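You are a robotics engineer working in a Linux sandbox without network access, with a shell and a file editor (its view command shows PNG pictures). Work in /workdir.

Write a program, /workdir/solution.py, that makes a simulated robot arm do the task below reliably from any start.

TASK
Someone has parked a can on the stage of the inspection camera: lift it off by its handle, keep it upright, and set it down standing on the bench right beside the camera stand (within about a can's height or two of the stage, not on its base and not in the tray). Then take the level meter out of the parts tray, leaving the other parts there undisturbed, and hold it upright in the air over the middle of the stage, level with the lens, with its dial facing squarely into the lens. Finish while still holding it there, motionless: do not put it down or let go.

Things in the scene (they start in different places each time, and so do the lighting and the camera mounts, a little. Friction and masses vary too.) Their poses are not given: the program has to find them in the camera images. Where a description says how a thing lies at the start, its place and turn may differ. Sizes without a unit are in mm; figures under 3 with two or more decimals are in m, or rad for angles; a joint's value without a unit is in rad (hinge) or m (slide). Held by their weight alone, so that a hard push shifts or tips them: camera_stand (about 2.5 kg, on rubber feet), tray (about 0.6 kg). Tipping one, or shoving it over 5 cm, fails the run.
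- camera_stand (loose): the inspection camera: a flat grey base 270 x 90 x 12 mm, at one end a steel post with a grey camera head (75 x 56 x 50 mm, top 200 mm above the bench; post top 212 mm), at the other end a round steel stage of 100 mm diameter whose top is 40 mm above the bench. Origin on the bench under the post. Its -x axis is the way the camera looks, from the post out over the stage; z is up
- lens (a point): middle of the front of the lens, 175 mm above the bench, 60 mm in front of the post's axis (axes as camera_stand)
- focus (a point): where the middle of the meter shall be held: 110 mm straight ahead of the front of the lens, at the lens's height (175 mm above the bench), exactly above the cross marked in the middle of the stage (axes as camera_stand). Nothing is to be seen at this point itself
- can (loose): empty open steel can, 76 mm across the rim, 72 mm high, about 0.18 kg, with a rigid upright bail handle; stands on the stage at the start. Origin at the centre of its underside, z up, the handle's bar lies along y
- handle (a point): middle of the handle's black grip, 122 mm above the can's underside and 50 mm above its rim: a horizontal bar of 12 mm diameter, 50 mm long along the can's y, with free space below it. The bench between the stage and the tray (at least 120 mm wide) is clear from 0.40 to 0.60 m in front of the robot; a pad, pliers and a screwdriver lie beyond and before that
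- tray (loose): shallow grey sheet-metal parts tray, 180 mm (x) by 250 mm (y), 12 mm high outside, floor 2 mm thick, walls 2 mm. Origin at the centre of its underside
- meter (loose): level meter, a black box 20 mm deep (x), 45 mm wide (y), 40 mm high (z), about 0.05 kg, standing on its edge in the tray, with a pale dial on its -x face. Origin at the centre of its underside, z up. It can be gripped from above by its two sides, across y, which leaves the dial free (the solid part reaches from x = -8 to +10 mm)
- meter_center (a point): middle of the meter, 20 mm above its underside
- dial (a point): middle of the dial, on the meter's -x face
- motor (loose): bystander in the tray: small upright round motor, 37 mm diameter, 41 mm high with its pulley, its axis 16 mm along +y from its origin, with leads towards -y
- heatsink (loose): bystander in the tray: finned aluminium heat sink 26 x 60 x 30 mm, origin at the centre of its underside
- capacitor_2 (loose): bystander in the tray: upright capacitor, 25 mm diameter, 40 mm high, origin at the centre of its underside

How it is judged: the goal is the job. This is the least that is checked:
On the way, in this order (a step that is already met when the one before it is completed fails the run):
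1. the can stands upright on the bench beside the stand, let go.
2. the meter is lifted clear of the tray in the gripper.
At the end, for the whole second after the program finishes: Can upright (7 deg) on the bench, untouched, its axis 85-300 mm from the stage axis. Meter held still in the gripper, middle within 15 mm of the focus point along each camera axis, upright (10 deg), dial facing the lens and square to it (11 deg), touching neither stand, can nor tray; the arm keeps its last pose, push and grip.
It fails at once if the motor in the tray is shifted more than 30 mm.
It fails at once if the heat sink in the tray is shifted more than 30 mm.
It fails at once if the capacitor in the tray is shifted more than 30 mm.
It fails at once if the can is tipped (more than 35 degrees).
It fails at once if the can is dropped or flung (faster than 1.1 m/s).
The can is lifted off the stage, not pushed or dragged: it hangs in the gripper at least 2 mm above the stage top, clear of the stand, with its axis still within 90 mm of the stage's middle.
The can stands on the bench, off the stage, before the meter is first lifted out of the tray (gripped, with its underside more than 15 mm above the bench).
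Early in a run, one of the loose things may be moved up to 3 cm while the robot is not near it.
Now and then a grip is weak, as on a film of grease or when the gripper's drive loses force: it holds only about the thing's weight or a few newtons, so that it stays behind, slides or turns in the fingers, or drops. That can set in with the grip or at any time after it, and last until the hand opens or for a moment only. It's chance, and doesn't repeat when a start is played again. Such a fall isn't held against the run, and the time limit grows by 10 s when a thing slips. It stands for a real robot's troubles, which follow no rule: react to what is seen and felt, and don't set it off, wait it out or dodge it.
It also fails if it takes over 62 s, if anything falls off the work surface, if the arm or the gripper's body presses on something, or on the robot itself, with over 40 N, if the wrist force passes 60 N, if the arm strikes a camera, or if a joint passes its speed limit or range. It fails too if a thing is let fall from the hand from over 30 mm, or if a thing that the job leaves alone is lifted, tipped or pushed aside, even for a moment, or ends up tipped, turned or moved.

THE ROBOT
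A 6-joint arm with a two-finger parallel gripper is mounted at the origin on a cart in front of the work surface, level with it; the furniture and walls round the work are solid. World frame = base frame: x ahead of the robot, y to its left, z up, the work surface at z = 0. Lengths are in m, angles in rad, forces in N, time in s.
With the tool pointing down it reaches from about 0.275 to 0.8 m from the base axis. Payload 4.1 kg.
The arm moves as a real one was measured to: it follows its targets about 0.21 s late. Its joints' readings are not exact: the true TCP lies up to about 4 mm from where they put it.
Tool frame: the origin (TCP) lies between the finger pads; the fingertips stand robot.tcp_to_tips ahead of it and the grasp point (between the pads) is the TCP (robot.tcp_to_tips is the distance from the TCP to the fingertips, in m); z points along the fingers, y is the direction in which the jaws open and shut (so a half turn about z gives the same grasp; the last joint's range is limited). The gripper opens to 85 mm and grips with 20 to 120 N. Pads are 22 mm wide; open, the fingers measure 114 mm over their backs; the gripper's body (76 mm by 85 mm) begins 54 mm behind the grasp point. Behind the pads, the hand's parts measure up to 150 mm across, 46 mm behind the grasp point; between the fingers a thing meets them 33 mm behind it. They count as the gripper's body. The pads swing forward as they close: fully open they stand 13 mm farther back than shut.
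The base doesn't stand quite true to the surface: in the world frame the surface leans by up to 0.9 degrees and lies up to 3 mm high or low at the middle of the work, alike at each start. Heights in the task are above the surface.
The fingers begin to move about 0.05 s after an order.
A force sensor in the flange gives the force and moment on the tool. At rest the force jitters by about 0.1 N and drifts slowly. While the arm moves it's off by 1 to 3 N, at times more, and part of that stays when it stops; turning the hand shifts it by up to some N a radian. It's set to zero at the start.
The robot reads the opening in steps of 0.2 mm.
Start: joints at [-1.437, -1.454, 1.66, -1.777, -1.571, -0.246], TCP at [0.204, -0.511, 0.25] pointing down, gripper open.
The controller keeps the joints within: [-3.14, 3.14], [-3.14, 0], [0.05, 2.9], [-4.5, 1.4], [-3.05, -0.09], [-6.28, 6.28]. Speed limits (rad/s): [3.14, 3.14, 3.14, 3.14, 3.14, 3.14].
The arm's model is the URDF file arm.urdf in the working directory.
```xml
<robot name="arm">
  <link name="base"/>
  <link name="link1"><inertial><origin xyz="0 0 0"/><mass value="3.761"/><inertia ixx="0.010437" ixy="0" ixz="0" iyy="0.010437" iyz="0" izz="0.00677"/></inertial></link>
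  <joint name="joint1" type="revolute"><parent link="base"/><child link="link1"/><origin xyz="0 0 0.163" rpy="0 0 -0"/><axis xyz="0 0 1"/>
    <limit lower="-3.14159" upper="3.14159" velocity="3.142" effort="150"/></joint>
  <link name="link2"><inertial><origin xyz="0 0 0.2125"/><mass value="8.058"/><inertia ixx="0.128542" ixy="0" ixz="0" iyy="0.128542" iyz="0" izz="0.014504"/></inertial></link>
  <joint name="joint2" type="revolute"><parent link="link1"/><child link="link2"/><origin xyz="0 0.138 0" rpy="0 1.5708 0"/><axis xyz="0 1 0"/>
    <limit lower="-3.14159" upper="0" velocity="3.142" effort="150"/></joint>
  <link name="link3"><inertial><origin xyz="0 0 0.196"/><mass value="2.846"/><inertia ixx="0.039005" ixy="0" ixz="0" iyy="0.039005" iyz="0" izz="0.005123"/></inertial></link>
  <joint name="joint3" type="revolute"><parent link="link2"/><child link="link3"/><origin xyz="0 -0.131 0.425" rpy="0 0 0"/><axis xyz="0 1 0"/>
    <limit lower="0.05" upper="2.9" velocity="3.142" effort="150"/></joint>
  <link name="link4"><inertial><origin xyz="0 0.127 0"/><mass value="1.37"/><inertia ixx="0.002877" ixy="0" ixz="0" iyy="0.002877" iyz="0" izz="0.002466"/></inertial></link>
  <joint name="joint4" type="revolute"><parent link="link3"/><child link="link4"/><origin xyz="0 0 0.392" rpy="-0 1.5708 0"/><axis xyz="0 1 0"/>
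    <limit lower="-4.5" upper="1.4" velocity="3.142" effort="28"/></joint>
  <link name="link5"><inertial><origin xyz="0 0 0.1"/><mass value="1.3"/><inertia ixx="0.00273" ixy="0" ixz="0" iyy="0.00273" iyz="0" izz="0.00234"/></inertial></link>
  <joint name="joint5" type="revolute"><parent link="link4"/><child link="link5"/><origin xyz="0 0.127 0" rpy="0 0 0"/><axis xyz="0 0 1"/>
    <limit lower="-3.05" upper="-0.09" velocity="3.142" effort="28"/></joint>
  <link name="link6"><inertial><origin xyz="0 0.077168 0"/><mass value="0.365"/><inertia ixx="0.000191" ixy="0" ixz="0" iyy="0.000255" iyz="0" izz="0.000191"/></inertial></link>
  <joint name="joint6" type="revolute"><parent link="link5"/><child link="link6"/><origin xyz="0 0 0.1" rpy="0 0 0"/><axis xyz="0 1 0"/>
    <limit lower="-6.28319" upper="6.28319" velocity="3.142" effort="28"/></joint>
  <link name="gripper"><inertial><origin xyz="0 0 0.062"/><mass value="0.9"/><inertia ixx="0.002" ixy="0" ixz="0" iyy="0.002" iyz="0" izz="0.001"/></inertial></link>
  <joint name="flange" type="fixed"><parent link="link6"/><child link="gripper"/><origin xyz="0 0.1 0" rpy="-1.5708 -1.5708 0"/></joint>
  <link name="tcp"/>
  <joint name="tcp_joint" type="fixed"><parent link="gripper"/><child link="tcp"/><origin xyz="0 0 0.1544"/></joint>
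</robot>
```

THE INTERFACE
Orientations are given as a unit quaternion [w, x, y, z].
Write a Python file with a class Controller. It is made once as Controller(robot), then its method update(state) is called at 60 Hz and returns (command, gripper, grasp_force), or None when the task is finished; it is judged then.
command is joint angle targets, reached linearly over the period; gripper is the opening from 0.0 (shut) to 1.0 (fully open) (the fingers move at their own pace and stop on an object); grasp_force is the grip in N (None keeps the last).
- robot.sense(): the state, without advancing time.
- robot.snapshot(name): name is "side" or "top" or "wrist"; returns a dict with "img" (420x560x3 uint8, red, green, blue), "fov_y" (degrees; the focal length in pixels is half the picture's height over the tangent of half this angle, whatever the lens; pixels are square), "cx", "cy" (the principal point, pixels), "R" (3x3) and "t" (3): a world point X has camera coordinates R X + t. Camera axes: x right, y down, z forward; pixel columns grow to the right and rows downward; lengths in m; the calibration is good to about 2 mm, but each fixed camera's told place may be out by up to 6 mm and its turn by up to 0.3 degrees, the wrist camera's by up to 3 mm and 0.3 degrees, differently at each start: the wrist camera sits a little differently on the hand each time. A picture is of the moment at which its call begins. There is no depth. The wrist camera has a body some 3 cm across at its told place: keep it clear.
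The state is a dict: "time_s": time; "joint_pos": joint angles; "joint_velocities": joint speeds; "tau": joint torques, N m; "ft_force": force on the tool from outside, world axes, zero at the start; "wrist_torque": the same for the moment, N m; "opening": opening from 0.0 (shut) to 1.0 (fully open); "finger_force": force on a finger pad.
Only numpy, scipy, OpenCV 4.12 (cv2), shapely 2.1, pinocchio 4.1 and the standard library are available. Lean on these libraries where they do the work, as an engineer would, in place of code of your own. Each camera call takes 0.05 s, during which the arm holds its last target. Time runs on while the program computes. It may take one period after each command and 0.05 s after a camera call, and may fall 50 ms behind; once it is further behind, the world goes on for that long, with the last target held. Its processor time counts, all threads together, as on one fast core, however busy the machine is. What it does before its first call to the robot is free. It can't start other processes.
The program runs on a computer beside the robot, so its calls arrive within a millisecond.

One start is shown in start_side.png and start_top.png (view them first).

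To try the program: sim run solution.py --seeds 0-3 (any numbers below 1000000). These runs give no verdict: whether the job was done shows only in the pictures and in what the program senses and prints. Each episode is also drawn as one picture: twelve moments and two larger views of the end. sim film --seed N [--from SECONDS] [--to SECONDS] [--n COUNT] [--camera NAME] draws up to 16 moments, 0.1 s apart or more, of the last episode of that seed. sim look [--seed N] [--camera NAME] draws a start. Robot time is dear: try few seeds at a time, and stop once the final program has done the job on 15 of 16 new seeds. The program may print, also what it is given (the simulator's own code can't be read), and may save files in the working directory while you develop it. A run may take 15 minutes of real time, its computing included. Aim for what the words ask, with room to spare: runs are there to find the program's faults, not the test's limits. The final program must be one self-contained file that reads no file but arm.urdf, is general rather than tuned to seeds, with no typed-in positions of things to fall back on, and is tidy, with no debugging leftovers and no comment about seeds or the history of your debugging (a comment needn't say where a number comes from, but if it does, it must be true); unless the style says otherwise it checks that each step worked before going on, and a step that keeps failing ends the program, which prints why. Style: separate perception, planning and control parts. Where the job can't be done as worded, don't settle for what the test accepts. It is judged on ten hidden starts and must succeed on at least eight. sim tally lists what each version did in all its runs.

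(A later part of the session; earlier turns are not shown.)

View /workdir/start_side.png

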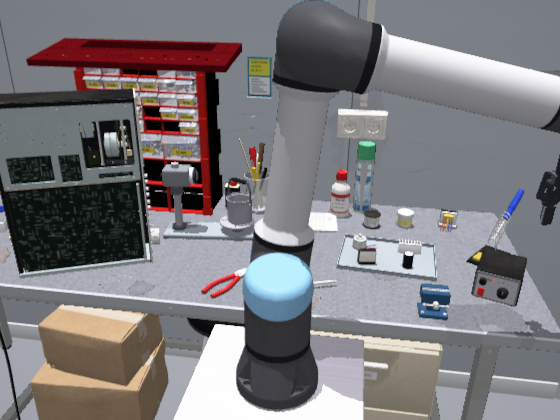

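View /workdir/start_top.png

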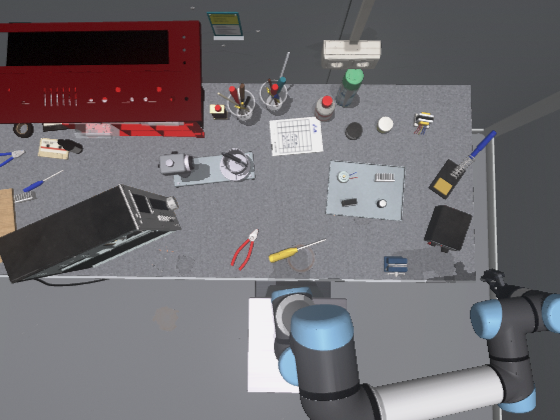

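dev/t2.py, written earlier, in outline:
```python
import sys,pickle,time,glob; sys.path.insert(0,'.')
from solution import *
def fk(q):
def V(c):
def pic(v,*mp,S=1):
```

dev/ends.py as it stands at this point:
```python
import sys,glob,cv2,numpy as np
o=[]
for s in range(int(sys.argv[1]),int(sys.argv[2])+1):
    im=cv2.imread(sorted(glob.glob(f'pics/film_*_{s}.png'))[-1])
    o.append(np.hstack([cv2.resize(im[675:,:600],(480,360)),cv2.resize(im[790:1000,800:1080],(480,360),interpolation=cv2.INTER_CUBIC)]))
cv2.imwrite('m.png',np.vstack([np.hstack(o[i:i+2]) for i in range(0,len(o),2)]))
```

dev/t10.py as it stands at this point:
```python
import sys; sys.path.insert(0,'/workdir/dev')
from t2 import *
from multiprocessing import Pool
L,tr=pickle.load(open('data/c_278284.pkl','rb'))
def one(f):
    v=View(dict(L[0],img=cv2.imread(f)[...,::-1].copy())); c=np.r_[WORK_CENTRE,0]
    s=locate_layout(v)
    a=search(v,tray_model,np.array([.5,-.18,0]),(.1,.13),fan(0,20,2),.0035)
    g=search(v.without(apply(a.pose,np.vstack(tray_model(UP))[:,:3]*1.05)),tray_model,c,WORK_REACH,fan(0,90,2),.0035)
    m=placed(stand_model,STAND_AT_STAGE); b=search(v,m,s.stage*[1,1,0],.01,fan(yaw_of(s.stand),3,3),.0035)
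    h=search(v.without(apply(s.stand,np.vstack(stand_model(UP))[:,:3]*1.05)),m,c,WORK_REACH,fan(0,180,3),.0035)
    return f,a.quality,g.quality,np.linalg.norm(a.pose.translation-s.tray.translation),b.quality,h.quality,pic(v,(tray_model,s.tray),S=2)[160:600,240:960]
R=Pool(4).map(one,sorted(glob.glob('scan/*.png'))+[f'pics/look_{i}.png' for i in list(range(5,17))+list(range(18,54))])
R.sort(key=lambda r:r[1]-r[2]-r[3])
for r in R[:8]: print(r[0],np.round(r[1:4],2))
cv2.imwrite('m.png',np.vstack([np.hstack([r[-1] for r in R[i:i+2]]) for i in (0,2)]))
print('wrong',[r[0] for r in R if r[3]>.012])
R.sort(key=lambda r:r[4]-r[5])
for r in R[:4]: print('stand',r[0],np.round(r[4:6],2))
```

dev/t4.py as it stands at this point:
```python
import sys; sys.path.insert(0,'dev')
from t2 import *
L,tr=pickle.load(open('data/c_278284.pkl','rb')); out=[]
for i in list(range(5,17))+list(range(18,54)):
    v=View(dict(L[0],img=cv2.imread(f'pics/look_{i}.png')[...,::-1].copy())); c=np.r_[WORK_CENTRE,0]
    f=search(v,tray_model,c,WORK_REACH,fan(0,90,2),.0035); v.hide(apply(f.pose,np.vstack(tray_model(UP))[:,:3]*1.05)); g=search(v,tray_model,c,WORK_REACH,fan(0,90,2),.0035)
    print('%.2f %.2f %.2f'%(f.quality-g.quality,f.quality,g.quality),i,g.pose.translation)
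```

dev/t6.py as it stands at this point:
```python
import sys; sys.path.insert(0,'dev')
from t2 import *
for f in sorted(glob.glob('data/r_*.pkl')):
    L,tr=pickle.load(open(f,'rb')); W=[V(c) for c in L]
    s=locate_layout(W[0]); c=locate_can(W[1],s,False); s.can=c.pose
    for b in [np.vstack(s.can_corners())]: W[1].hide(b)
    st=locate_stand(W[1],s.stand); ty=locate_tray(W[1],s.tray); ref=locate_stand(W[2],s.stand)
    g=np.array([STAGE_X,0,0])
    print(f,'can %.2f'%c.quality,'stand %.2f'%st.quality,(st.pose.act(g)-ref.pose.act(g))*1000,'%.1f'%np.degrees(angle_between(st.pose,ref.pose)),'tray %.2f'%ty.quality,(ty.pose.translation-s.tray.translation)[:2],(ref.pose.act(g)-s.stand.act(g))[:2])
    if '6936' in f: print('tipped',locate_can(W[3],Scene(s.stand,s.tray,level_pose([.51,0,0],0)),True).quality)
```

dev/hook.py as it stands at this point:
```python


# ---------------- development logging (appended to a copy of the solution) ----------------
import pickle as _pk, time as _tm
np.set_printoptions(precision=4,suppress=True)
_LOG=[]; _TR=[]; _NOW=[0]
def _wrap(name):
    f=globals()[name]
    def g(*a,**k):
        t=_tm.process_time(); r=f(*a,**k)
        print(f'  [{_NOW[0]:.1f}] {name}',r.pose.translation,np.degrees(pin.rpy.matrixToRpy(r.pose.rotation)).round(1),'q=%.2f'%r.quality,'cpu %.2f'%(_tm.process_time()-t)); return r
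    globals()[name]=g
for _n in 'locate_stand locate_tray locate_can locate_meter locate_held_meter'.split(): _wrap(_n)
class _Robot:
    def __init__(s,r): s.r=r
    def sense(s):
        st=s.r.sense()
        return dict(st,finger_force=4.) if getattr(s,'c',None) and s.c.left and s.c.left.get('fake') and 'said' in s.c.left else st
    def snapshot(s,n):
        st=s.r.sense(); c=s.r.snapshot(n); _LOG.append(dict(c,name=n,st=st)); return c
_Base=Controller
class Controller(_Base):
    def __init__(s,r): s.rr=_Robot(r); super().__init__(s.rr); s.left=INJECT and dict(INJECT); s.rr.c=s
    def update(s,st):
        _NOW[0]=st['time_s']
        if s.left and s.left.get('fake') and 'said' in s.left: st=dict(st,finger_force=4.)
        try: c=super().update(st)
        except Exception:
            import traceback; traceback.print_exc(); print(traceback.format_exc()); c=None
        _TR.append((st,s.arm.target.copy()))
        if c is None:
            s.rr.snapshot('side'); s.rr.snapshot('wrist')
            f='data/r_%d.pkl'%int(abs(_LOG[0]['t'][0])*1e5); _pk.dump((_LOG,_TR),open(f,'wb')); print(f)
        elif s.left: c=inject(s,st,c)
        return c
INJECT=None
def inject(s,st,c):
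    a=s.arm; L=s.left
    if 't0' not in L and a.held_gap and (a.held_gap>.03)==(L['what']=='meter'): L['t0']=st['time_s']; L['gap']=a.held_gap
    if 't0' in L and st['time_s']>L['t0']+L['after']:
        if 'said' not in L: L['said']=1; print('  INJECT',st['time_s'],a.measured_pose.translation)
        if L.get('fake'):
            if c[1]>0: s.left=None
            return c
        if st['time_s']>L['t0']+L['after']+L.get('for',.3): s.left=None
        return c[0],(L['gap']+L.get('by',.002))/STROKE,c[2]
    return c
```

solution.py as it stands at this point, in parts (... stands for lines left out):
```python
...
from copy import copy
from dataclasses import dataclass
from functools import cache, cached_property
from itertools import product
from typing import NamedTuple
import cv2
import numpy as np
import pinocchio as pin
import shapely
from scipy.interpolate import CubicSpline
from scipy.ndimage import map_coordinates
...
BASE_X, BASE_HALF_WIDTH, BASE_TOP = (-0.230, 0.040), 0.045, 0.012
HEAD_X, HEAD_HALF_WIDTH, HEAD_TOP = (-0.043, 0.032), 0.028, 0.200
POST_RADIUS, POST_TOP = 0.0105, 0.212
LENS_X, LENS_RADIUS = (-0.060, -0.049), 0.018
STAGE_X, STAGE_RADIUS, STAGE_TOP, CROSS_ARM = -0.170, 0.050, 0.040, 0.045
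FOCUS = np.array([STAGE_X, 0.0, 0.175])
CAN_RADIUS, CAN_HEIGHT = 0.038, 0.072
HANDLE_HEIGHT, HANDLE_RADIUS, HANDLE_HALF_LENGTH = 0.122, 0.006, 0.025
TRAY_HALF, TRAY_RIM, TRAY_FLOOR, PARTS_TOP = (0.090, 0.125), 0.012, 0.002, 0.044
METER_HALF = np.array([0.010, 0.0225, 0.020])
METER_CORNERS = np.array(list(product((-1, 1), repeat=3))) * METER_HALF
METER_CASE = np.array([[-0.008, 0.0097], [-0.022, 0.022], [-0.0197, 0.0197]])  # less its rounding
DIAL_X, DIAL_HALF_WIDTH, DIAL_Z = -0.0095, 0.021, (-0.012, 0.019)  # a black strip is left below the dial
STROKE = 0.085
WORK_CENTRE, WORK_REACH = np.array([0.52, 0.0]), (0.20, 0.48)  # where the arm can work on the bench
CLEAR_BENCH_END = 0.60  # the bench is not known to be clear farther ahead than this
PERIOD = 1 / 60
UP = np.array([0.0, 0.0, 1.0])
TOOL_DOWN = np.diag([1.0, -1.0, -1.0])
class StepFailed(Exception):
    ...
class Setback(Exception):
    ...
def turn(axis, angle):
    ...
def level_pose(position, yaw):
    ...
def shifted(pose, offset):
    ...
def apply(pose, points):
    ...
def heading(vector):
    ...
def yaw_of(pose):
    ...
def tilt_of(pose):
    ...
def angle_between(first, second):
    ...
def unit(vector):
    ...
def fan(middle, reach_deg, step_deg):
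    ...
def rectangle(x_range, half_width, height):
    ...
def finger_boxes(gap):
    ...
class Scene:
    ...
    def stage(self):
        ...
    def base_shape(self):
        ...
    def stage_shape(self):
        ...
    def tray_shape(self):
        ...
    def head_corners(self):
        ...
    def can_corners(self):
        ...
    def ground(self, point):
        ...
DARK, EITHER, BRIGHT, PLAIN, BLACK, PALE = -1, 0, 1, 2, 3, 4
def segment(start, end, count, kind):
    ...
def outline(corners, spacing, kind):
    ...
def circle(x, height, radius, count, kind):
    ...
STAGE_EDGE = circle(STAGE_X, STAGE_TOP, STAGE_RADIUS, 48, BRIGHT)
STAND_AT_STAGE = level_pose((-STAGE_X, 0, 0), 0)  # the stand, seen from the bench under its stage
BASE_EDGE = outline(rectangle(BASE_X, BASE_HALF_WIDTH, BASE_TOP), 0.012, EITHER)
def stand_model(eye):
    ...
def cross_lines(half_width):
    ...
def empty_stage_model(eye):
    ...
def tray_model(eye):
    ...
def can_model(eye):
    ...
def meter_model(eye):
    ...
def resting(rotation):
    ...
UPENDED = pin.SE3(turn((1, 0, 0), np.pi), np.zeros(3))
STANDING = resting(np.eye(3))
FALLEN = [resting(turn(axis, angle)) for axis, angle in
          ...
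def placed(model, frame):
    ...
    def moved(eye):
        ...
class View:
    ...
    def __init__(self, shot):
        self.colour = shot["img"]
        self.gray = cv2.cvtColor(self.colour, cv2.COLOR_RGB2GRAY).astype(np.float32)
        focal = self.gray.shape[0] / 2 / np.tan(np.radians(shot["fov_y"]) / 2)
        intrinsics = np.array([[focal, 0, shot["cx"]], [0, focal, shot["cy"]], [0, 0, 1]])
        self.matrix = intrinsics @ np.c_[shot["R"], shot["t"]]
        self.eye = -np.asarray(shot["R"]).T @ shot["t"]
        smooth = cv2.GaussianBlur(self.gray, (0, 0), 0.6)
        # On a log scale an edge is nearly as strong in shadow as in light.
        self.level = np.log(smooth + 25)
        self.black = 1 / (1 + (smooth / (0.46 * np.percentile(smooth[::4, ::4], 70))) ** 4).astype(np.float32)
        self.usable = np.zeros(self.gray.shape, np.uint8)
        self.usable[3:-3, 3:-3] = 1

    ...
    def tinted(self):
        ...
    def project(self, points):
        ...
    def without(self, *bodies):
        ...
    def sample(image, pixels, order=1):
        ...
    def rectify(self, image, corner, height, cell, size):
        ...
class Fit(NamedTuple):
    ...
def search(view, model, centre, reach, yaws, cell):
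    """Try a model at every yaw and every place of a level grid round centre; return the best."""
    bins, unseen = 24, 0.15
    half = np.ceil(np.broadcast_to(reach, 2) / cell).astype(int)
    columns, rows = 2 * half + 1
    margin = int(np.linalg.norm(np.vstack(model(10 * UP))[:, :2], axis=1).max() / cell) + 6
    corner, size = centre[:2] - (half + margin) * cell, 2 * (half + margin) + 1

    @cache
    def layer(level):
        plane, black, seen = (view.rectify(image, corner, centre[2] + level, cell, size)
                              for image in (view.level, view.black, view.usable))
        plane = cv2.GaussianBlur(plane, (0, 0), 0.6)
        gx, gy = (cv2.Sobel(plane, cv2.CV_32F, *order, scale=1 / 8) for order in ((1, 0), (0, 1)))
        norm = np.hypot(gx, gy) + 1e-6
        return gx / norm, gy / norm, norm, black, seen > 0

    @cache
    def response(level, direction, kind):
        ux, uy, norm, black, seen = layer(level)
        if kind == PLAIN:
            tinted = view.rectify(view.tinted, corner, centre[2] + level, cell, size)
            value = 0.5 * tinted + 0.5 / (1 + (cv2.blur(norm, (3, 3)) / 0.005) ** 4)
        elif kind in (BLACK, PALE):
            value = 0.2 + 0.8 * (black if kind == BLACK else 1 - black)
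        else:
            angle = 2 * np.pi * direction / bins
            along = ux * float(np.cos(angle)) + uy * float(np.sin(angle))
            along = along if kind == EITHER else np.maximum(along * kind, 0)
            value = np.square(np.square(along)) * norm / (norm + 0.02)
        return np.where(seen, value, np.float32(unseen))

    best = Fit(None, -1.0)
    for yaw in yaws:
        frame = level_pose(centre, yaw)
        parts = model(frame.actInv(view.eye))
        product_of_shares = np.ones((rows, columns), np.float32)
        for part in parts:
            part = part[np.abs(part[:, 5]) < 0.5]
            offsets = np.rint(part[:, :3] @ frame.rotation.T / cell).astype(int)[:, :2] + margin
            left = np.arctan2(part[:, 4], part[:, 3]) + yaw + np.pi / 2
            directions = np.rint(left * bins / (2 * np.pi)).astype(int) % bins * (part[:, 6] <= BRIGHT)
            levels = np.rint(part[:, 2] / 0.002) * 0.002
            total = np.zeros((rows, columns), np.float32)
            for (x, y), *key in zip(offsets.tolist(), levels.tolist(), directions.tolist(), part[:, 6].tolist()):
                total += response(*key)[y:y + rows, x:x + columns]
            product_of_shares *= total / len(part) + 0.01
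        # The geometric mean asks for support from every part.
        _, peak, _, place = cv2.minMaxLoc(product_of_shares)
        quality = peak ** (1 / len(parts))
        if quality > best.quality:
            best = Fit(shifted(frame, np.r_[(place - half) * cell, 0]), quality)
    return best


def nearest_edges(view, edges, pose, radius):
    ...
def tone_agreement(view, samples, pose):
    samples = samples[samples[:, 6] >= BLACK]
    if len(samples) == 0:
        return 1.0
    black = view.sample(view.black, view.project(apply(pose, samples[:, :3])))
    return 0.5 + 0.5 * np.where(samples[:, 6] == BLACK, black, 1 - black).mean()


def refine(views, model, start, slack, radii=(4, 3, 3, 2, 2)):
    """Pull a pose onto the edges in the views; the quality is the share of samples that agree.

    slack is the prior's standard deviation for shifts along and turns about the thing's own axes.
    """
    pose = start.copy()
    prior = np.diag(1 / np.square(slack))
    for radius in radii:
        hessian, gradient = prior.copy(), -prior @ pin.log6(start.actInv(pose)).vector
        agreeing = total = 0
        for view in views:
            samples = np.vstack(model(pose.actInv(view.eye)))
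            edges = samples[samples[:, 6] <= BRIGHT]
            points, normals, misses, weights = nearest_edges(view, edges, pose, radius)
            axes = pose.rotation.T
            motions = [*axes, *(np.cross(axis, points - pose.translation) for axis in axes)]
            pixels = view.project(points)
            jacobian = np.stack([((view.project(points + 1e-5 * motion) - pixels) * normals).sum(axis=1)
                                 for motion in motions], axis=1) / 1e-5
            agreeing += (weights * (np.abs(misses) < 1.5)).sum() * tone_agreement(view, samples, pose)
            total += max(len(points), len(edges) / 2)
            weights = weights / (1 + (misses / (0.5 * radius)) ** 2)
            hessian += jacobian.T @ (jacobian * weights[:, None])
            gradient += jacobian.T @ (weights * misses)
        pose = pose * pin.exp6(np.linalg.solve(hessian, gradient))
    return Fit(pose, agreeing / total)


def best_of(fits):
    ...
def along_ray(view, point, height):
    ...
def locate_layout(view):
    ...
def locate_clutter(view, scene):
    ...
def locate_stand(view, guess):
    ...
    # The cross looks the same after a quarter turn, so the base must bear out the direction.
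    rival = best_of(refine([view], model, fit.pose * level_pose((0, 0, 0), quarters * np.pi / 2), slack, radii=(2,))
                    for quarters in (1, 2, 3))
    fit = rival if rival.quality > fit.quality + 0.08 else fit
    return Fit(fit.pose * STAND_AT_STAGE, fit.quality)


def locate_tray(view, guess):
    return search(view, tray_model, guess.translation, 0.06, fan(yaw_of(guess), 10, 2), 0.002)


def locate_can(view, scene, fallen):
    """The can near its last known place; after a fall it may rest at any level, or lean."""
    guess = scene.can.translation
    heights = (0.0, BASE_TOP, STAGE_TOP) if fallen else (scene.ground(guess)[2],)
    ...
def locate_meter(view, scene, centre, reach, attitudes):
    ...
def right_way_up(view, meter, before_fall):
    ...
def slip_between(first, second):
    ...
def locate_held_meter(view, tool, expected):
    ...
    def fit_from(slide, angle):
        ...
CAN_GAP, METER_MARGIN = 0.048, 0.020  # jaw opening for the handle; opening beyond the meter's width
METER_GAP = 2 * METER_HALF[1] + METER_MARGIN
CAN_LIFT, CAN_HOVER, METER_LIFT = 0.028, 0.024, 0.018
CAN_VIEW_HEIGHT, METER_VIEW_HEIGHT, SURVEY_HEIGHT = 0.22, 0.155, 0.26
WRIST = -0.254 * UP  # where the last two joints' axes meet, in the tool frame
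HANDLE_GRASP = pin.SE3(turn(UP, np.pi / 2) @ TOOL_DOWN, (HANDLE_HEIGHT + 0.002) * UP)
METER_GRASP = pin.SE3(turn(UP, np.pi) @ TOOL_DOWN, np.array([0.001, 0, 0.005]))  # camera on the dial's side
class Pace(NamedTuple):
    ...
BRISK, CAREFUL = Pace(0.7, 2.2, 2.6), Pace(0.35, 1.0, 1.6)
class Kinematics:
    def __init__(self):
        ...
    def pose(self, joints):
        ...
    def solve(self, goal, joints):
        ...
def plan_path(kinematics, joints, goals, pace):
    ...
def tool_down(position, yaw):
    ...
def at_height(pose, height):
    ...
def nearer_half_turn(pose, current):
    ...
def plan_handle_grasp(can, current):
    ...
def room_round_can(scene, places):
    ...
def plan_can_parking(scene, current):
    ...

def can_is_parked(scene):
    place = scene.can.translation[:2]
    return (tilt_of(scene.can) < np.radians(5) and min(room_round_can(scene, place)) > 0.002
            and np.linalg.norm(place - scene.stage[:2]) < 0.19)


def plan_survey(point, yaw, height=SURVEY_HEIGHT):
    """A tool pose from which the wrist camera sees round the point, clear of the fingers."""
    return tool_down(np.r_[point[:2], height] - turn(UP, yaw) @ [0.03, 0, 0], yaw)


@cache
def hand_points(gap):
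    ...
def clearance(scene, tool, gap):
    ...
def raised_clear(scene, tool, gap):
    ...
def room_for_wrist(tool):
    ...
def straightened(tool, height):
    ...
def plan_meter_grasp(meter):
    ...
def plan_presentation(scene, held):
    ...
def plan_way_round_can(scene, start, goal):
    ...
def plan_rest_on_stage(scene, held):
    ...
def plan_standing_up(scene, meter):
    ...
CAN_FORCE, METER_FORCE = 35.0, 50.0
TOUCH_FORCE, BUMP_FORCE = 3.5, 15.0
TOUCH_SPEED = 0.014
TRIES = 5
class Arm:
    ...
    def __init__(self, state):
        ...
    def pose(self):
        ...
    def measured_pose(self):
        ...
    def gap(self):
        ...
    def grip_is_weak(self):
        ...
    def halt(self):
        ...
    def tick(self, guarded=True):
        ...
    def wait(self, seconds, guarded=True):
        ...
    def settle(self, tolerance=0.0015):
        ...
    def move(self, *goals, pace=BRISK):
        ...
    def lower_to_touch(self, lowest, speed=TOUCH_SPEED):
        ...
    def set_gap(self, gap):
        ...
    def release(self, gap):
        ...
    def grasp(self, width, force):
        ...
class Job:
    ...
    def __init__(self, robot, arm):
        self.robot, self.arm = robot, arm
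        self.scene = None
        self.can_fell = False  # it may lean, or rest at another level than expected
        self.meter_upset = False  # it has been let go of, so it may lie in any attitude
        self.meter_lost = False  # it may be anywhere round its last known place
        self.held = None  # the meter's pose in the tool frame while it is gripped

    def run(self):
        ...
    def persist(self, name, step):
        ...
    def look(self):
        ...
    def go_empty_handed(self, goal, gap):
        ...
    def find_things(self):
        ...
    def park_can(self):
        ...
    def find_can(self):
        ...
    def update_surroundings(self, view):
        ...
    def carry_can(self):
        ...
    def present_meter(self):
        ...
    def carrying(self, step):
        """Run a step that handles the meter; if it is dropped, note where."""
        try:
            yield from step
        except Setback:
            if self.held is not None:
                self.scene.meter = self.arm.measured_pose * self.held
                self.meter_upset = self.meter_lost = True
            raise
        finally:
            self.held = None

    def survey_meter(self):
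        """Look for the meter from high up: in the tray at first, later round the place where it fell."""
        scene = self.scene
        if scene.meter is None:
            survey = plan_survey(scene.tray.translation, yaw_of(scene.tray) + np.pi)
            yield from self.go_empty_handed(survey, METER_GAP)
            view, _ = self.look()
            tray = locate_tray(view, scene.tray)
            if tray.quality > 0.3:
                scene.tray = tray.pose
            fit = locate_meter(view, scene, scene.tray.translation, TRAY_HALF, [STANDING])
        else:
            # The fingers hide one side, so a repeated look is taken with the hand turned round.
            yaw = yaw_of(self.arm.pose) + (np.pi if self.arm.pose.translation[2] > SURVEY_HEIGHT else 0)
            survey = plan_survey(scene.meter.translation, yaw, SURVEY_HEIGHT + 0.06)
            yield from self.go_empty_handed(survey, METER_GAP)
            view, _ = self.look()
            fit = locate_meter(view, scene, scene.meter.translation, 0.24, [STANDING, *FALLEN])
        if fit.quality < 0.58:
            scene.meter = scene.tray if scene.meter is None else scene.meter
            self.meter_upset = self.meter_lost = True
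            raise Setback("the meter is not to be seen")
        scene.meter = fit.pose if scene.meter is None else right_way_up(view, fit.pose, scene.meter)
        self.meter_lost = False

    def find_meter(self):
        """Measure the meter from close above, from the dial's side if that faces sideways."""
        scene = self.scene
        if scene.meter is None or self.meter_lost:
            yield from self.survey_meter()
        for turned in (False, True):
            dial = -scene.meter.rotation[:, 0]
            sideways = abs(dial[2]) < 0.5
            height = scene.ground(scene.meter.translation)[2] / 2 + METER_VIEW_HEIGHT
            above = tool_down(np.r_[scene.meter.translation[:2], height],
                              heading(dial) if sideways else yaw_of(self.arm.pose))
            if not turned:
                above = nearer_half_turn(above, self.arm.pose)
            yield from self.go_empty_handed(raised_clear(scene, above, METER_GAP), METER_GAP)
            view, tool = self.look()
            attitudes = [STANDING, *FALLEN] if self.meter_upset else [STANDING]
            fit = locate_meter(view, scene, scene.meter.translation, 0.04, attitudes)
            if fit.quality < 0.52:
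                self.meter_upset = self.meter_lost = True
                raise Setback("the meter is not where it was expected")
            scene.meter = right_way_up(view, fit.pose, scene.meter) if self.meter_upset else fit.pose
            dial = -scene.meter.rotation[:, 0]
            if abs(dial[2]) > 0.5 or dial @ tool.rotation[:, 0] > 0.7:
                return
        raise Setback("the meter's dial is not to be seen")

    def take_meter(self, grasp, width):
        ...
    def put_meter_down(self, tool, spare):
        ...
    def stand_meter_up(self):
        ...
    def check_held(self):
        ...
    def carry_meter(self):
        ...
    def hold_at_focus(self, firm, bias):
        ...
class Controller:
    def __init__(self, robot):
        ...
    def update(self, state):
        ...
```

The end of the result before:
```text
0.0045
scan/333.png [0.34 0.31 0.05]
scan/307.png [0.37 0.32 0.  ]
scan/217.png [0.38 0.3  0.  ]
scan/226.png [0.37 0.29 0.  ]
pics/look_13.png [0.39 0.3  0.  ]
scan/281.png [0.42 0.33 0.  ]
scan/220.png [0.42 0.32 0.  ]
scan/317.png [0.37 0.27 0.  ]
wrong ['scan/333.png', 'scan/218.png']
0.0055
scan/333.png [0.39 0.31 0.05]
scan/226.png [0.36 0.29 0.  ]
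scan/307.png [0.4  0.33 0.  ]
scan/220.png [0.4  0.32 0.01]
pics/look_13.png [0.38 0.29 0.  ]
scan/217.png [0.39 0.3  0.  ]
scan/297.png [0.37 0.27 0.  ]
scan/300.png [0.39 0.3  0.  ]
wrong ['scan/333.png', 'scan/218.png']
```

```bash
cd /workdir; sed -i -E "s/(tray_model, centre, WORK_REACH, fan\(0, 90, 2\), )0\.[0-9]+/\10.0045/" solution.py; python3 - <<'E'
s=open('solution.py').read()
def rep(a,b):
    global s
    assert s.count(a)==1,(s.count(a),a); s=s.replace(a,b)
rep('''def locate_tray(view, guess):
    return search(view, tray_model, guess.translation, 0.06, fan(yaw_of(guess), 10, 2), 0.002)
''','''def locate_tray(view, guess, in_full_view=False):
    """The tray; with all of it in the picture, the guess need not be trusted as much."""
    reach, yaws = (0.10, fan(0, 90, 2)) if in_full_view else (0.06, fan(yaw_of(guess), 10, 2))
    return search(view, tray_model, guess.translation, reach, yaws, 0.002)
''')
rep("            tray = locate_tray(view, scene.tray)\n","            tray = locate_tray(view, scene.tray, in_full_view=True)\n")
open('solution.py','w').write(s)
import sys; sys.path.insert(0,'/workdir/dev')
from t2 import *
L,tr=pickle.load(open('data/c_278284.pkl','rb'))
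s=locate_layout(View(dict(L[0],img=cv2.imread('scan/218.png')[...,::-1].copy()))); print(s.tray.translation,np.degrees(yaw_of(s.tray)))
for f in sorted(glob.glob('data/r_*.pkl')):
    L,tr=pickle.load(open(f,'rb')); s=locate_layout(V(L[0])); c=[c for c in L if c['name']=='wrist' and abs(fk(c['st']['joint_pos']).translation[2]-.26)<.003 and c['st']['opening']>.7][0]
    a=locate_tray(V(c),s.tray,True); print((a.pose.translation-s.tray.translation)[:2],round(a.quality,2),end='; ')
E
sim run solution.py --seeds 400-407
```

```text
[ 0.493 -0.234  0.   ] 0.0
[0.01  0.012] 0.63; [ 0.014 -0.006] 0.62; [0.006 0.002] 0.77; [ 0.002 -0.004] 0.68; [ 0.006 -0.01 ] 0.67; [ 0.004 -0.012] 0.56; [0.008 0.008] 0.66; [0.008 0.   ] 0.69; [0.006 0.004] 0.69; [ 0.006 -0.004] 0.66; [ 0.01  -0.002] 0.73; [ 0.01  -0.008] 0.77; [-0.002  0.   ] 0.73; [ 0.006 -0.01 ] 0.61; [0. 0.] 0.62; seed 400: ran (31.03 s, 1.9 s of it while the program computed)
  peaks (forces smoothed over 0.04 s; joint_speed as a share of its limit): {'wrist_N': 12.41, 'joint_speed': 0.78}
  printed:
    The can stands on the bench, 123 mm from the stage's axis.
    20.1 s, presenting the meter: the grip did not hold firm in the lift
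    Done after 29.6 s: the meter is held at the focus.
seed 401: ran (21.96 s, 1.29 s of it while the program computed)
  peaks (forces smoothed over 0.04 s; joint_speed as a share of its limit): {'wrist_N': 9.23, 'joint_speed': 0.76}
  printed:
    The can stands on the bench, 115 mm from the stage's axis.
    Done after 20.6 s: the meter is held at the focus.
seed 402: ran (22.24 s, 1.39 s of it while the program computed)
  peaks (forces smoothed over 0.04 s; joint_speed as a share of its limit): {'wrist_N': 11.02, 'joint_speed': 0.77}
  printed:
    The can stands on the bench, 133 mm from the stage's axis.
    Done after 20.9 s: the meter is held at the focus.
seed 403: ran (39.64 s, 2.76 s of it while the program computed)
  peaks (forces smoothed over 0.04 s; joint_speed as a share of its limit): {'wrist_N': 9.53, 'joint_speed': 0.73}
  printed:
    The can stands on the bench, 133 mm from the stage's axis.
    19.1 s, presenting the meter: the grip did not hold firm in the lift
    31.3 s, presenting the meter: the grip did not hold firm on the way
    Done after 38.2 s: the meter is held at the focus.
seed 404: ran (21.74 s, 1.12 s of it while the program computed)
  peaks (forces smoothed over 0.04 s; joint_speed as a share of its limit): {'wrist_N': 9.62, 'joint_speed': 0.65}
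  printed:
    The can stands on the bench, 113 mm from the stage's axis.
    Done after 20.4 s: the meter is held at the focus.
seed 405: ran (43.78 s, 4.41 s of it while the program computed)
  peaks (forces smoothed over 0.04 s; joint_speed as a share of its limit): {'wrist_N': 5.63, 'joint_speed': 0.78}
  printed:
    The can stands on the bench, 133 mm from the stage's axis.
    12.6 s, presenting the meter: the meter is not to be seen
    13.7 s, presenting the meter: the meter is not to be seen
    22.2 s, presenting the meter: the meter is not where it was expected
    32.2 s, presenting the meter: the grip did not hold firm in the lift
    Done after 42.4 s: the meter is held at the focus.
seed 406: ran (21.09 s, 1.38 s of it while the program computed)
  peaks (forces smoothed over 0.04 s; joint_speed as a share of its limit): {'wrist_N': 6.88, 'joint_speed': 0.76}
  printed:
    The can stands on the bench, 127 mm from the stage's axis.
    Done after 19.7 s: the meter is held at the focus.
seed 407: ran (21.72 s, 1.23 s of it while the program computed)
  peaks (forces smoothed over 0.04 s; joint_speed as a share of its limit): {'wrist_N': 10.93, 'joint_speed': 0.76}
  printed:
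    The can stands on the bench, 124 mm from the stage's axis.
    Done after 20.3 s: the meter is held at the focus.
seed 400 drawn, picture: /workdir/pics/film_45_400.png
seed 401 drawn, picture: /workdir/pics/film_45_401.png
seed 402 drawn, picture: /workdir/pics/film_45_402.png
seed 403 drawn, picture: /workdir/pics/film_45_403.png
seed 404 drawn, picture: /workdir/pics/film_45_404.png
seed 405 drawn, picture: /workdir/pics/film_45_405.png
seed 406 drawn, picture: /workdir/pics/film_45_406.png
seed 407 drawn, picture: /workdir/pics/film_45_407.png
8 run
```

```bash
cd /workdir; python3 dev/ends.py 400 407; cp m.png m2.png; cat solution.py dev/hook.py | sed 's/        _TR.append/        if st["time_s"]>15: c=None\n        _TR.append/' > dev/run.py; sim run dev/run.py --seeds 405 | tee o1; python3 - <<'E'
import sys,re; sys.path.insert(0,'/workdir/dev')
from t2 import *
L,_=pickle.load(open(re.search(r'data/r_\d+.pkl',open('o1').read()).group(),'rb'))
cv2.imwrite('m.png',np.hstack([L[i]['img'][...,::-1] for i in (0,4,5)]))
E
```

View /workdir/m.png

View /workdir/m2.png

```text
seed 405: ran (16.41 s, 1.66 s of it while the program computed)
  peaks (forces smoothed over 0.04 s; joint_speed as a share of its limit): {'wrist_N': 7.52, 'joint_speed': 0.77}
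  printed:
      [3.4] locate_can [0.581  0.2054 0.0412] [  0.6  -0.1 -57.3] q=0.64 cpu 0.05
      [3.4] locate_stand [0.5498 0.3725 0.0003] [  0.   -0.1 100.6] q=0.76 cpu 0.04
      [3.4] locate_tray [ 0.616 -0.218  0.   ] [ 0. -0. 18.] q=0.17 cpu 0.02
      [7.6] locate_stand [0.5488 0.3705 0.0052] [ -0.1  -0.1 101. ] q=0.90 cpu 0.04
      [7.6] locate_tray [ 0.546 -0.262  0.   ] [ 0. -0. 10.] q=0.26 cpu 0.02
      [11.1] locate_can [0.547  0.0752 0.0006] [-0.6 -0.5 74.9] q=0.68 cpu 0.05
      [11.1] locate_stand [0.55   0.3709 0.0045] [ -0.   -0.  100.8] q=0.91 cpu 0.04
      [11.1] locate_tray [ 0.568 -0.258  0.   ] [ 0. -0. 12.] q=0.27 cpu 0.02
    The can stands on the bench, 133 mm from the stage's axis.
      [12.7] locate_tray [ 0.566 -0.26   0.   ] [ 0. -0. 10.] q=0.66 cpu 0.13
      [12.7] locate_meter [ 0.5387 -0.3276  0.0221] [-0.  -0.1 30.1] q=0.58 cpu 0.06
    12.8 s, presenting the meter: the meter is not to be seen
      [13.9] locate_meter [ 0.5836 -0.4951  0.01  ] [131.1 -90.  103.6] q=0.57 cpu 0.49
    13.9 s, presenting the meter: the meter is not to be seen
    data/r_5230.pkl
seed 405 drawn, picture: /workdir/pics/film_46_405.png
1 run
```

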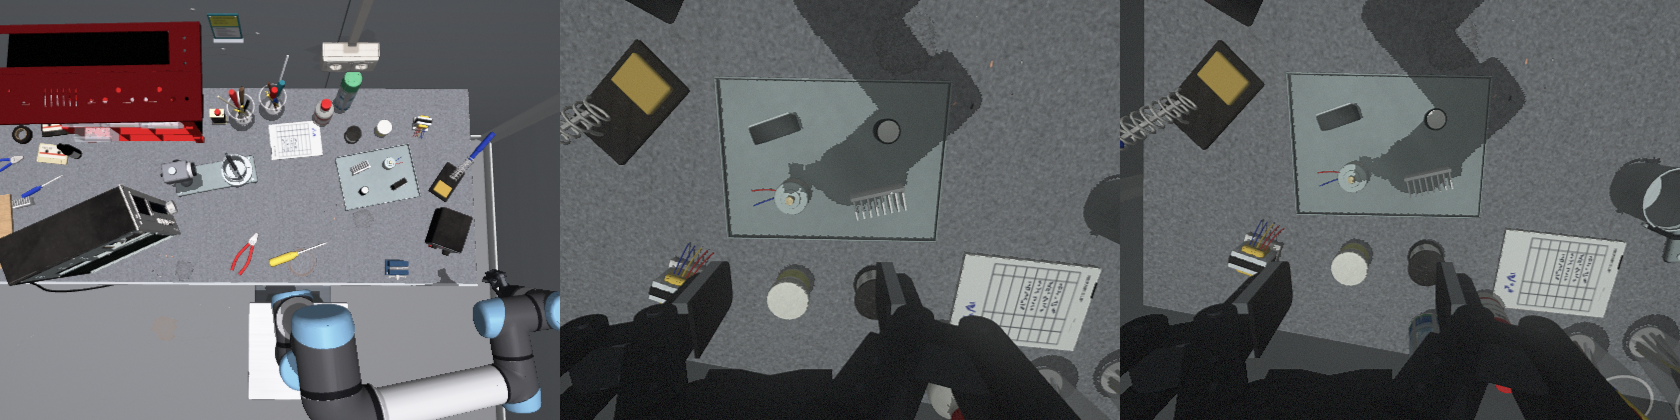

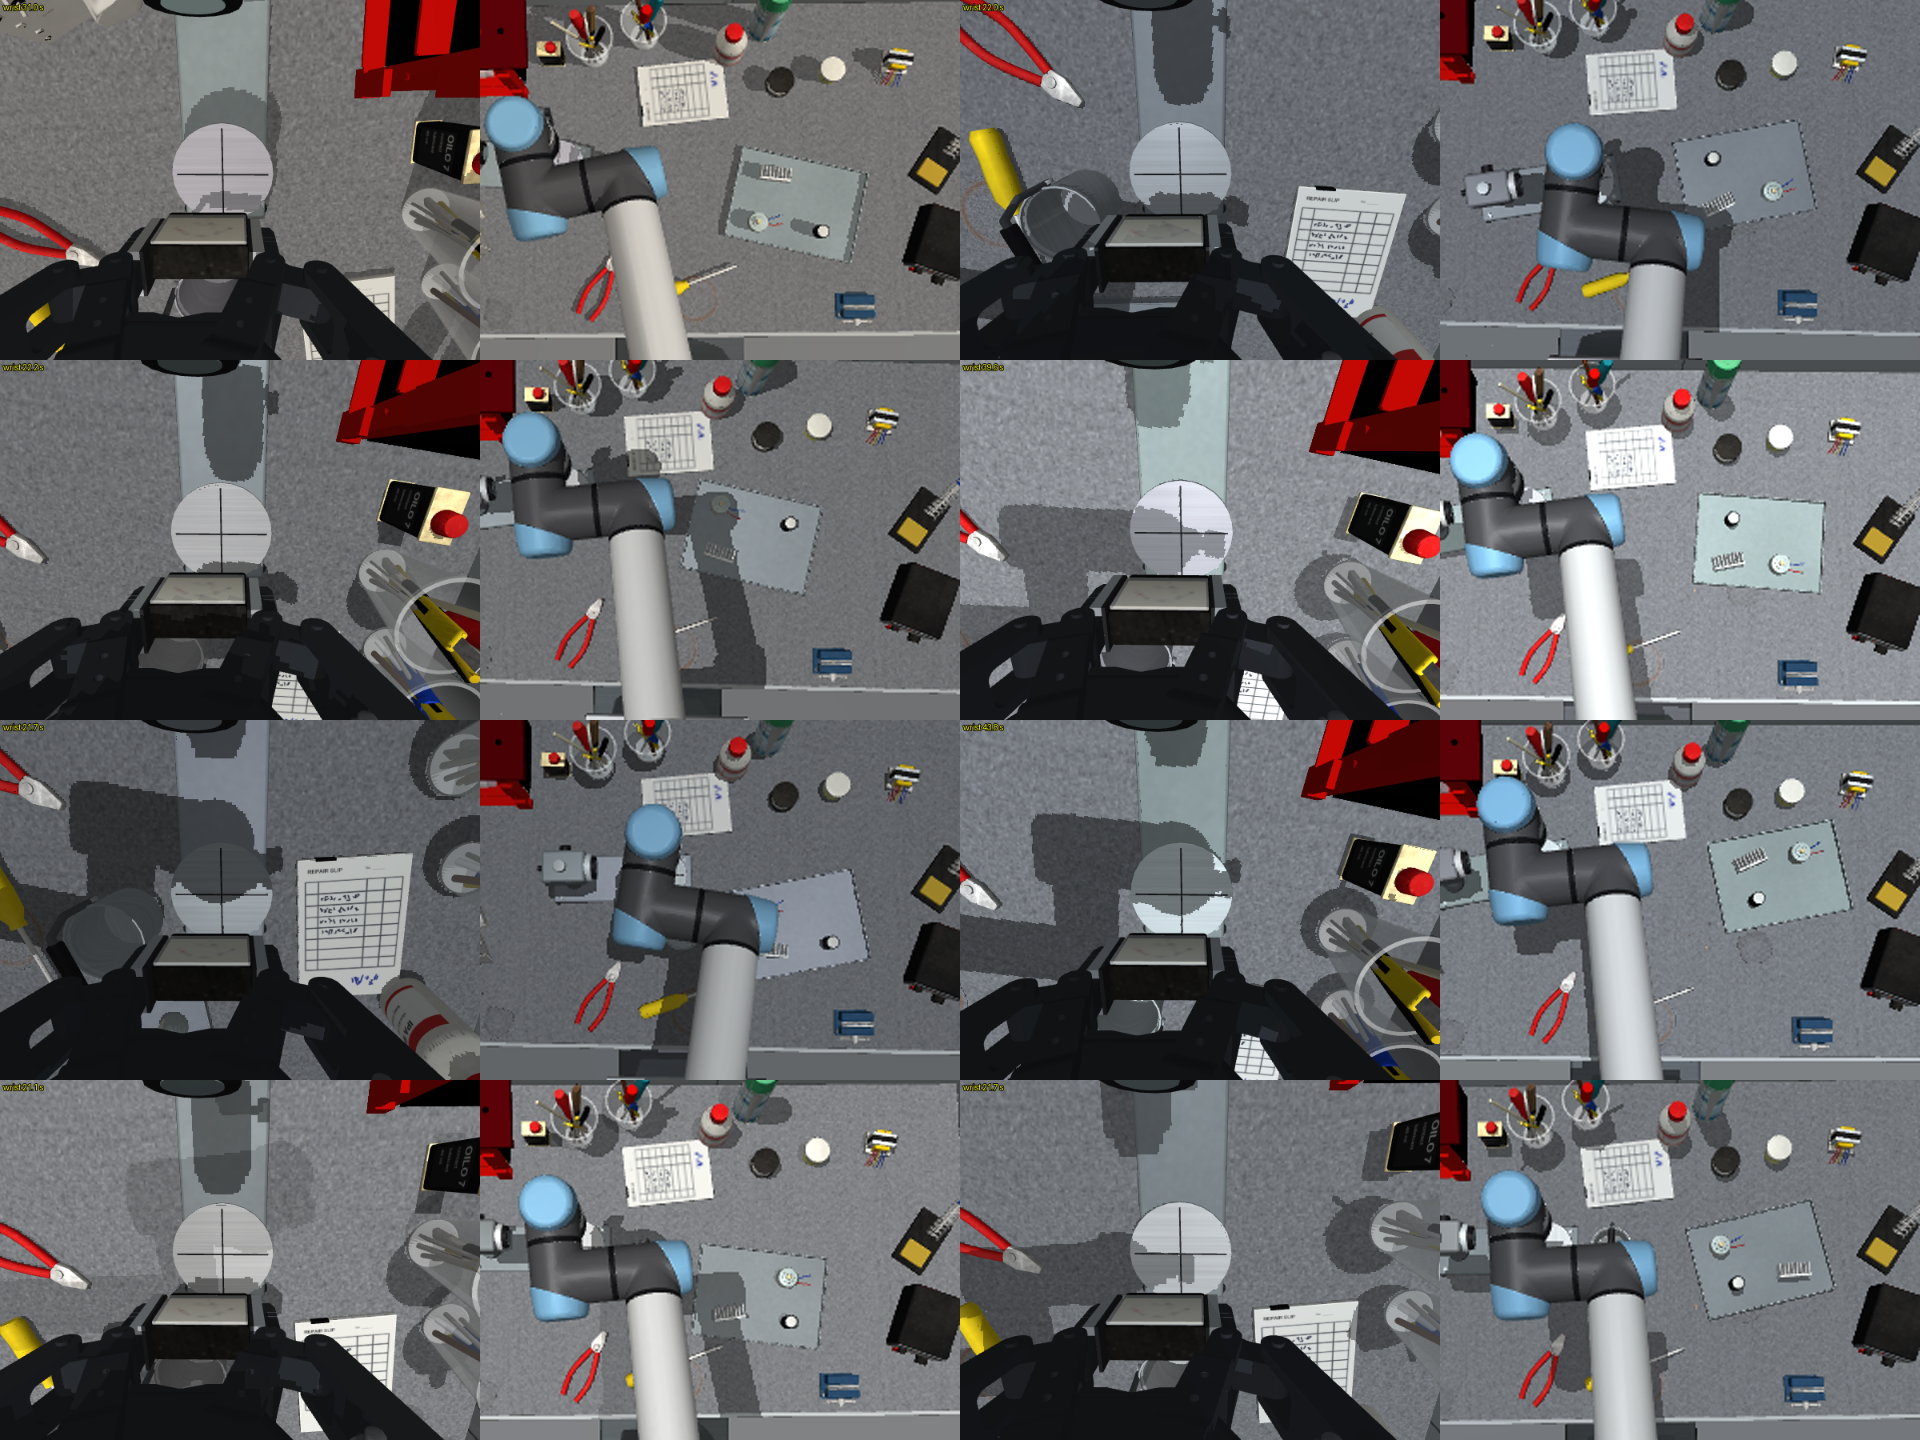

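```bash
cd /workdir; cat > dev/t12.py <<'E'
import sys; sys.path.insert(0,'dev')
from t2 import *
for f in sorted(glob.glob('data/r_*.pkl')):
    L,tr=pickle.load(open(f,'rb')); W=[V(c) for c in L]
    s=locate_layout(W[0]); cq=locate_can(W[1],s,False).quality; s.stand=locate_stand(W[2],s.stand).pose; s.can=level_pose([0,0,0],0)
    w=[w for w,c in zip(W,L) if c['name']=='wrist' and abs(w.tool.translation[2]-.26)<.003 and c['st']['opening']>.7][0]
    a=locate_meter(w,s,s.tray.translation,TRAY_HALF,[STANDING]); w2=w.without(apply(a.pose,METER_CORNERS*1.5))
    o=locate_meter(w2,s,s.tray.translation,TRAY_HALF,[STANDING]); o2=locate_meter(w2,s,s.tray.translation,.24,[STANDING,*FALLEN])
    print(f,'can %.2f survey %.2f other %.2f wide %.2f'%(cq,a.quality,o.quality,o2.quality),end=' ')
    for w in [w for w,c in zip(W,L) if c['name']=='wrist' and .15<w.tool.translation[2]<.18 and c['st']['opening']>.7][:3]:
        al=[locate_meter(w,s,w.tool.translation,.04,[A]) for A in [STANDING,*FALLEN]]; q=np.array([x.quality for x in al])
        print('| %d %.2f +%.2f d%+.0f'%(q.argmax(),q.max(),q.max()-np.sort(q)[-2],-best_of(al).pose.rotation[:,0]@w.tool.rotation[:,0]),end=' ')
    print()
E
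python3 dev/t12.py > o1 &
mkdir -p alt; python3 - <<'E'
s=open('solution.py').read()
def rep(a,b):
    global s
    assert s.count(a)==1,(s.count(a),a); s=s.replace(a,b)
def between(a,b,new):
    global s
    i=s.index(a); j=s.index(b,i); s=s[:i]+new+s[j:]
between("        self.black = 1","        self.usable = np.zeros",'''        # How well each pixel suits a pale face, and a black one, which may be grey with glare.
        tone = (smooth / np.percentile(smooth[::4, ::4], 70)).astype(np.float32)
        self.pale = 1 - 1 / (1 + (tone / 0.46) ** 4)
        self.black = np.maximum(1 - self.pale, 0.65 / (1 + (tone / 0.85) ** 8))
''')
rep('''        plane, black, seen = (view.rectify(image, corner, centre[2] + level, cell, size)
                              for image in (view.level, view.black, view.usable))
        plane = cv2.GaussianBlur(plane, (0, 0), 0.6)
''','''        plane = cv2.GaussianBlur(flattened(view.level, level), (0, 0), 0.6)
''')
rep('''    @cache
    def layer(level):''','''    def flattened(image, level):
        return view.rectify(image, corner, centre[2] + level, cell, size)

    @cache
    def layer(level):''')
rep("norm, black, seen > 0","norm, flattened(view.usable, level) > 0"); rep("norm, black, seen = layer","norm, seen = layer")
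rep('''            tinted = view.rectify(view.tinted, corner, centre[2] + level, cell, size)
            value = 0.5 * tinted +''','''            value = 0.5 * flattened(view.tinted, level) +''')
rep("(black if kind == BLACK else 1 - black)","flattened(view.black if kind == BLACK else view.pale, level)")
between("    black = view.sample(view.black","def refine",'''    pixels = view.project(apply(pose, samples[:, :3]))
    suits = np.where(samples[:, 6] == BLACK, view.sample(view.black, pixels), view.sample(view.pale, pixels))
    return 0.5 + 0.5 * suits.mean()


''')
between("    def survey_meter","    def find_meter",'''    def survey_meter(self):
        """Look for the meter from high up: in the tray, or once it has been handled, round where it fell."""
        scene = self.scene
        # Fingers, shadows and glare spoil some views, so each new look is from the other side.
        half_turns = np.pi * self.surveys
        self.surveys += 1
        if self.meter_upset:
            yaw = yaw_of(self.arm.pose) + (np.pi if self.arm.pose.translation[2] > SURVEY_HEIGHT else 0)
            yield from self.go_empty_handed(plan_survey(scene.meter.translation, yaw, SURVEY_HEIGHT + 0.06), METER_GAP)
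            view, _ = self.look()
            fit = locate_meter(view, scene, scene.meter.translation, 0.24, [STANDING, *FALLEN])
        else:
            yaw = yaw_of(scene.tray) + np.pi + half_turns
            yield from self.go_empty_handed(plan_survey(scene.tray.translation, yaw, SURVEY_HEIGHT), METER_GAP)
            view, _ = self.look()
            tray = locate_tray(view, scene.tray, in_full_view=True)
            if tray.quality > 0.3:
                scene.tray = tray.pose
            fit = locate_meter(view, scene, scene.tray.translation, TRAY_HALF, [STANDING])
        if fit.quality < (0.65 if self.meter_upset else 0.5):
            raise Setback("the meter is not to be seen")
        scene.meter = right_way_up(view, fit.pose, scene.meter)
        self.meter_lost = False

''')
rep('''        half_turns = np.pi * self.surveys
        self.surveys += 1
''','''        half_turn = np.pi if self.arm.pose.translation[2] > SURVEY_HEIGHT - 0.005 else 0
''')
rep("yaw = yaw_of(self.arm.pose) + (np.pi if self.arm.pose.translation[2] > SURVEY_HEIGHT else 0)","yaw = yaw_of(self.arm.pose) + half_turn")
rep("yaw = yaw_of(scene.tray) + np.pi + half_turns","yaw = yaw_of(self.arm.pose) + half_turn if half_turn else yaw_of(scene.tray) + np.pi")
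# an explicit flag is clearer than reading the arm's height
rep('''        half_turn = np.pi if self.arm.pose.translation[2] > SURVEY_HEIGHT - 0.005 else 0
        if self.meter_upset:
            yaw = yaw_of(self.arm.pose) + half_turn
''','''        yaw = yaw_of(self.arm.pose if self.meter_upset else scene.tray * level_pose((0, 0, 0), np.pi))
        if self.missed_yaw is not None:
            yaw = self.missed_yaw + np.pi
        self.missed_yaw = yaw
        if self.meter_upset:
''')
rep("            yaw = yaw_of(self.arm.pose) + half_turn if half_turn else yaw_of(scene.tray) + np.pi\n","")
rep("yaw_of(self.arm.pose if self.meter_upset else scene.tray * level_pose((0, 0, 0), np.pi))","yaw_of(self.arm.pose) if self.meter_upset else yaw_of(scene.tray) + np.pi")
s=s.replace("missed_yaw","survey_yaw")
rep("so each new look is from","so a repeated look is from")
rep("        self.meter_lost = False  # it may be anywhere round its last known place\n","        self.meter_lost = True  # its place is not known well enough to go close\n        self.survey_yaw = None  # the tool's yaw at the last survey, until the meter is found\n")
rep("if scene.meter is None or self.meter_lost:","if self.meter_lost:")
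rep('''                self.meter_upset = self.meter_lost = True
                raise Setback("the meter is not where''','''                self.meter_lost = True
                raise Setback("the meter is not where''')
rep("right_way_up(view, fit.pose, scene.meter) if self.meter_upset else fit.pose","right_way_up(view, fit.pose, scene.meter)")
rep('''> 0.7:
                return
''','''> 0.7:
                self.survey_yaw = None
                return
''')
rep("def plan_survey(point, yaw, height=SURVEY_HEIGHT)","def plan_survey(point, yaw, height)")
open('alt/solution.py','w').write(s)
E
wait; cat o1; cp solution.py dev/prev.py; cp alt/solution.py solution.py; echo; python3 dev/t12.py; awk 'length>120' solution.py
```

```text
data/r_2115.pkl can 0.69 survey 0.82 other 0.29 wide 0.52 | 0 0.83 +0.11 d+1 
data/r_2935.pkl can 0.77 survey 0.87 other 0.24 wide 0.64 | 0 0.89 +0.31 d+1 
data/r_3609.pkl can 0.82 survey 0.96 other 0.40 wide 0.60 | 0 0.91 +0.28 d+1 | 3 0.86 +0.11 d+1 | 0 0.90 +0.15 d+1 
data/r_3850.pkl can 0.83 survey 0.94 other 0.53 wide 0.79 | 0 0.84 +0.18 d+1 | 0 0.86 +0.23 d+1 
data/r_3950.pkl can 0.83 survey 0.93 other 0.41 wide 0.49 | 0 0.91 +0.23 d+1 | 0 0.83 +0.06 d-1 | 4 0.89 +0.00 d-0 
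data/r_4932.pkl can 0.71 survey 0.94 other 0.30 wide 0.48 | 0 0.89 +0.26 d+1 | 0 0.89 +0.26 d+1 
data/r_5100.pkl can 0.77 survey 0.89 other 0.31 wide 0.73 | 0 0.82 +0.25 d+1 
data/r_5230.pkl can 0.64 survey 0.58 other 0.22 wide 0.57 
data/r_5910.pkl can 0.79 survey 0.87 other 0.25 wide 0.80 | 0 0.84 +0.13 d+1 | 0 0.84 +0.17 d+1 
data/r_6280.pkl can 0.61 survey 0.92 other 0.35 wide 0.40 | 0 0.87 +0.26 d+1 
data/r_6338.pkl can 0.85 survey 0.90 other 0.27 wide 0.67 | 0 0.91 +0.25 d+1 
data/r_6341.pkl can 0.72 survey 0.93 other 0.36 wide 0.51 | 0 0.86 +0.25 d+1 
data/r_6883.pkl can 0.74 survey 0.78 other 0.23 wide 0.45 | 0 0.85 +0.22 d+1 | 3 0.85 +0.09 d+1 | 0 0.73 +0.14 d+1 
data/r_6936.pkl can 0.63 survey 0.73 other 0.28 wide 0.67 | 0 0.79 +0.28 d+1 
data/r_7365.pkl can 0.66 survey 0.85 other 0.37 wide 0.56 | 0 0.75 +0.22 d+1 | 0 0.82 +0.24 d+1 
data/r_7510.pkl can 0.71 survey 0.85 other 0.34 wide 0.49 | 0 0.86 +0.24 d+1 | 0 0.89 +0.27 d+1 | 0 0.86 +0.24 d+1 

data/r_2115.pkl can 0.69 survey 0.82 other 0.32 wide 0.56 | 0 0.83 +0.11 d+1 
data/r_2935.pkl can 0.77 survey 0.88 other 0.44 wide 0.64 | 0 0.89 +0.31 d+1 
data/r_3609.pkl can 0.84 survey 0.96 other 0.40 wide 0.60 | 0 0.91 +0.28 d+1 | 3 0.86 +0.11 d+1 | 0 0.90 +0.15 d+1 
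data/r_3850.pkl can 0.83 survey 0.94 other 0.63 wide 0.79 | 0 0.84 +0.18 d+1 | 0 0.86 +0.23 d+1 
data/r_3950.pkl can 0.83 survey 0.93 other 0.35 wide 0.53 | 0 0.91 +0.23 d+1 | 0 0.83 +0.06 d-1 | 4 0.89 +0.00 d-0 
data/r_4932.pkl can 0.71 survey 0.94 other 0.51 wide 0.49 | 0 0.89 +0.26 d+1 | 0 0.89 +0.26 d+1 
data/r_5100.pkl can 0.77 survey 0.89 other 0.44 wide 0.73 | 0 0.82 +0.25 d+1 
data/r_5230.pkl can 0.64 survey 0.77 other 0.32 wide 0.57 
data/r_5910.pkl can 0.80 survey 0.87 other 0.35 wide 0.80 | 0 0.84 +0.13 d+1 | 0 0.84 +0.17 d+1 
data/r_6280.pkl can 0.61 survey 0.92 other 0.41 wide 0.43 | 0 0.87 +0.26 d+1 
data/r_6338.pkl can 0.85 survey 0.90 other 0.38 wide 0.67 | 0 0.91 +0.25 d+1 
data/r_6341.pkl can 0.73 survey 0.93 other 0.41 wide 0.45 | 0 0.86 +0.25 d+1 
data/r_6883.pkl can 0.76 survey 0.82 other 0.35 wide 0.51 | 0 0.86 +0.22 d+1 | 3 0.85 +0.09 d+1 | 0 0.73 +0.14 d+1 
data/r_6936.pkl can 0.67 survey 0.78 other 0.34 wide 0.67 | 0 0.83 +0.30 d+1 
data/r_7365.pkl can 0.66 survey 0.85 other 0.45 wide 0.56 | 0 0.77 +0.17 d+1 | 0 0.82 +0.24 d+1 
data/r_7510.pkl can 0.71 survey 0.85 other 0.38 wide 0.52 | 0 0.86 +0.24 d+1 | 0 0.89 +0.27 d+1 | 0 0.86 +0.24 d+1
```

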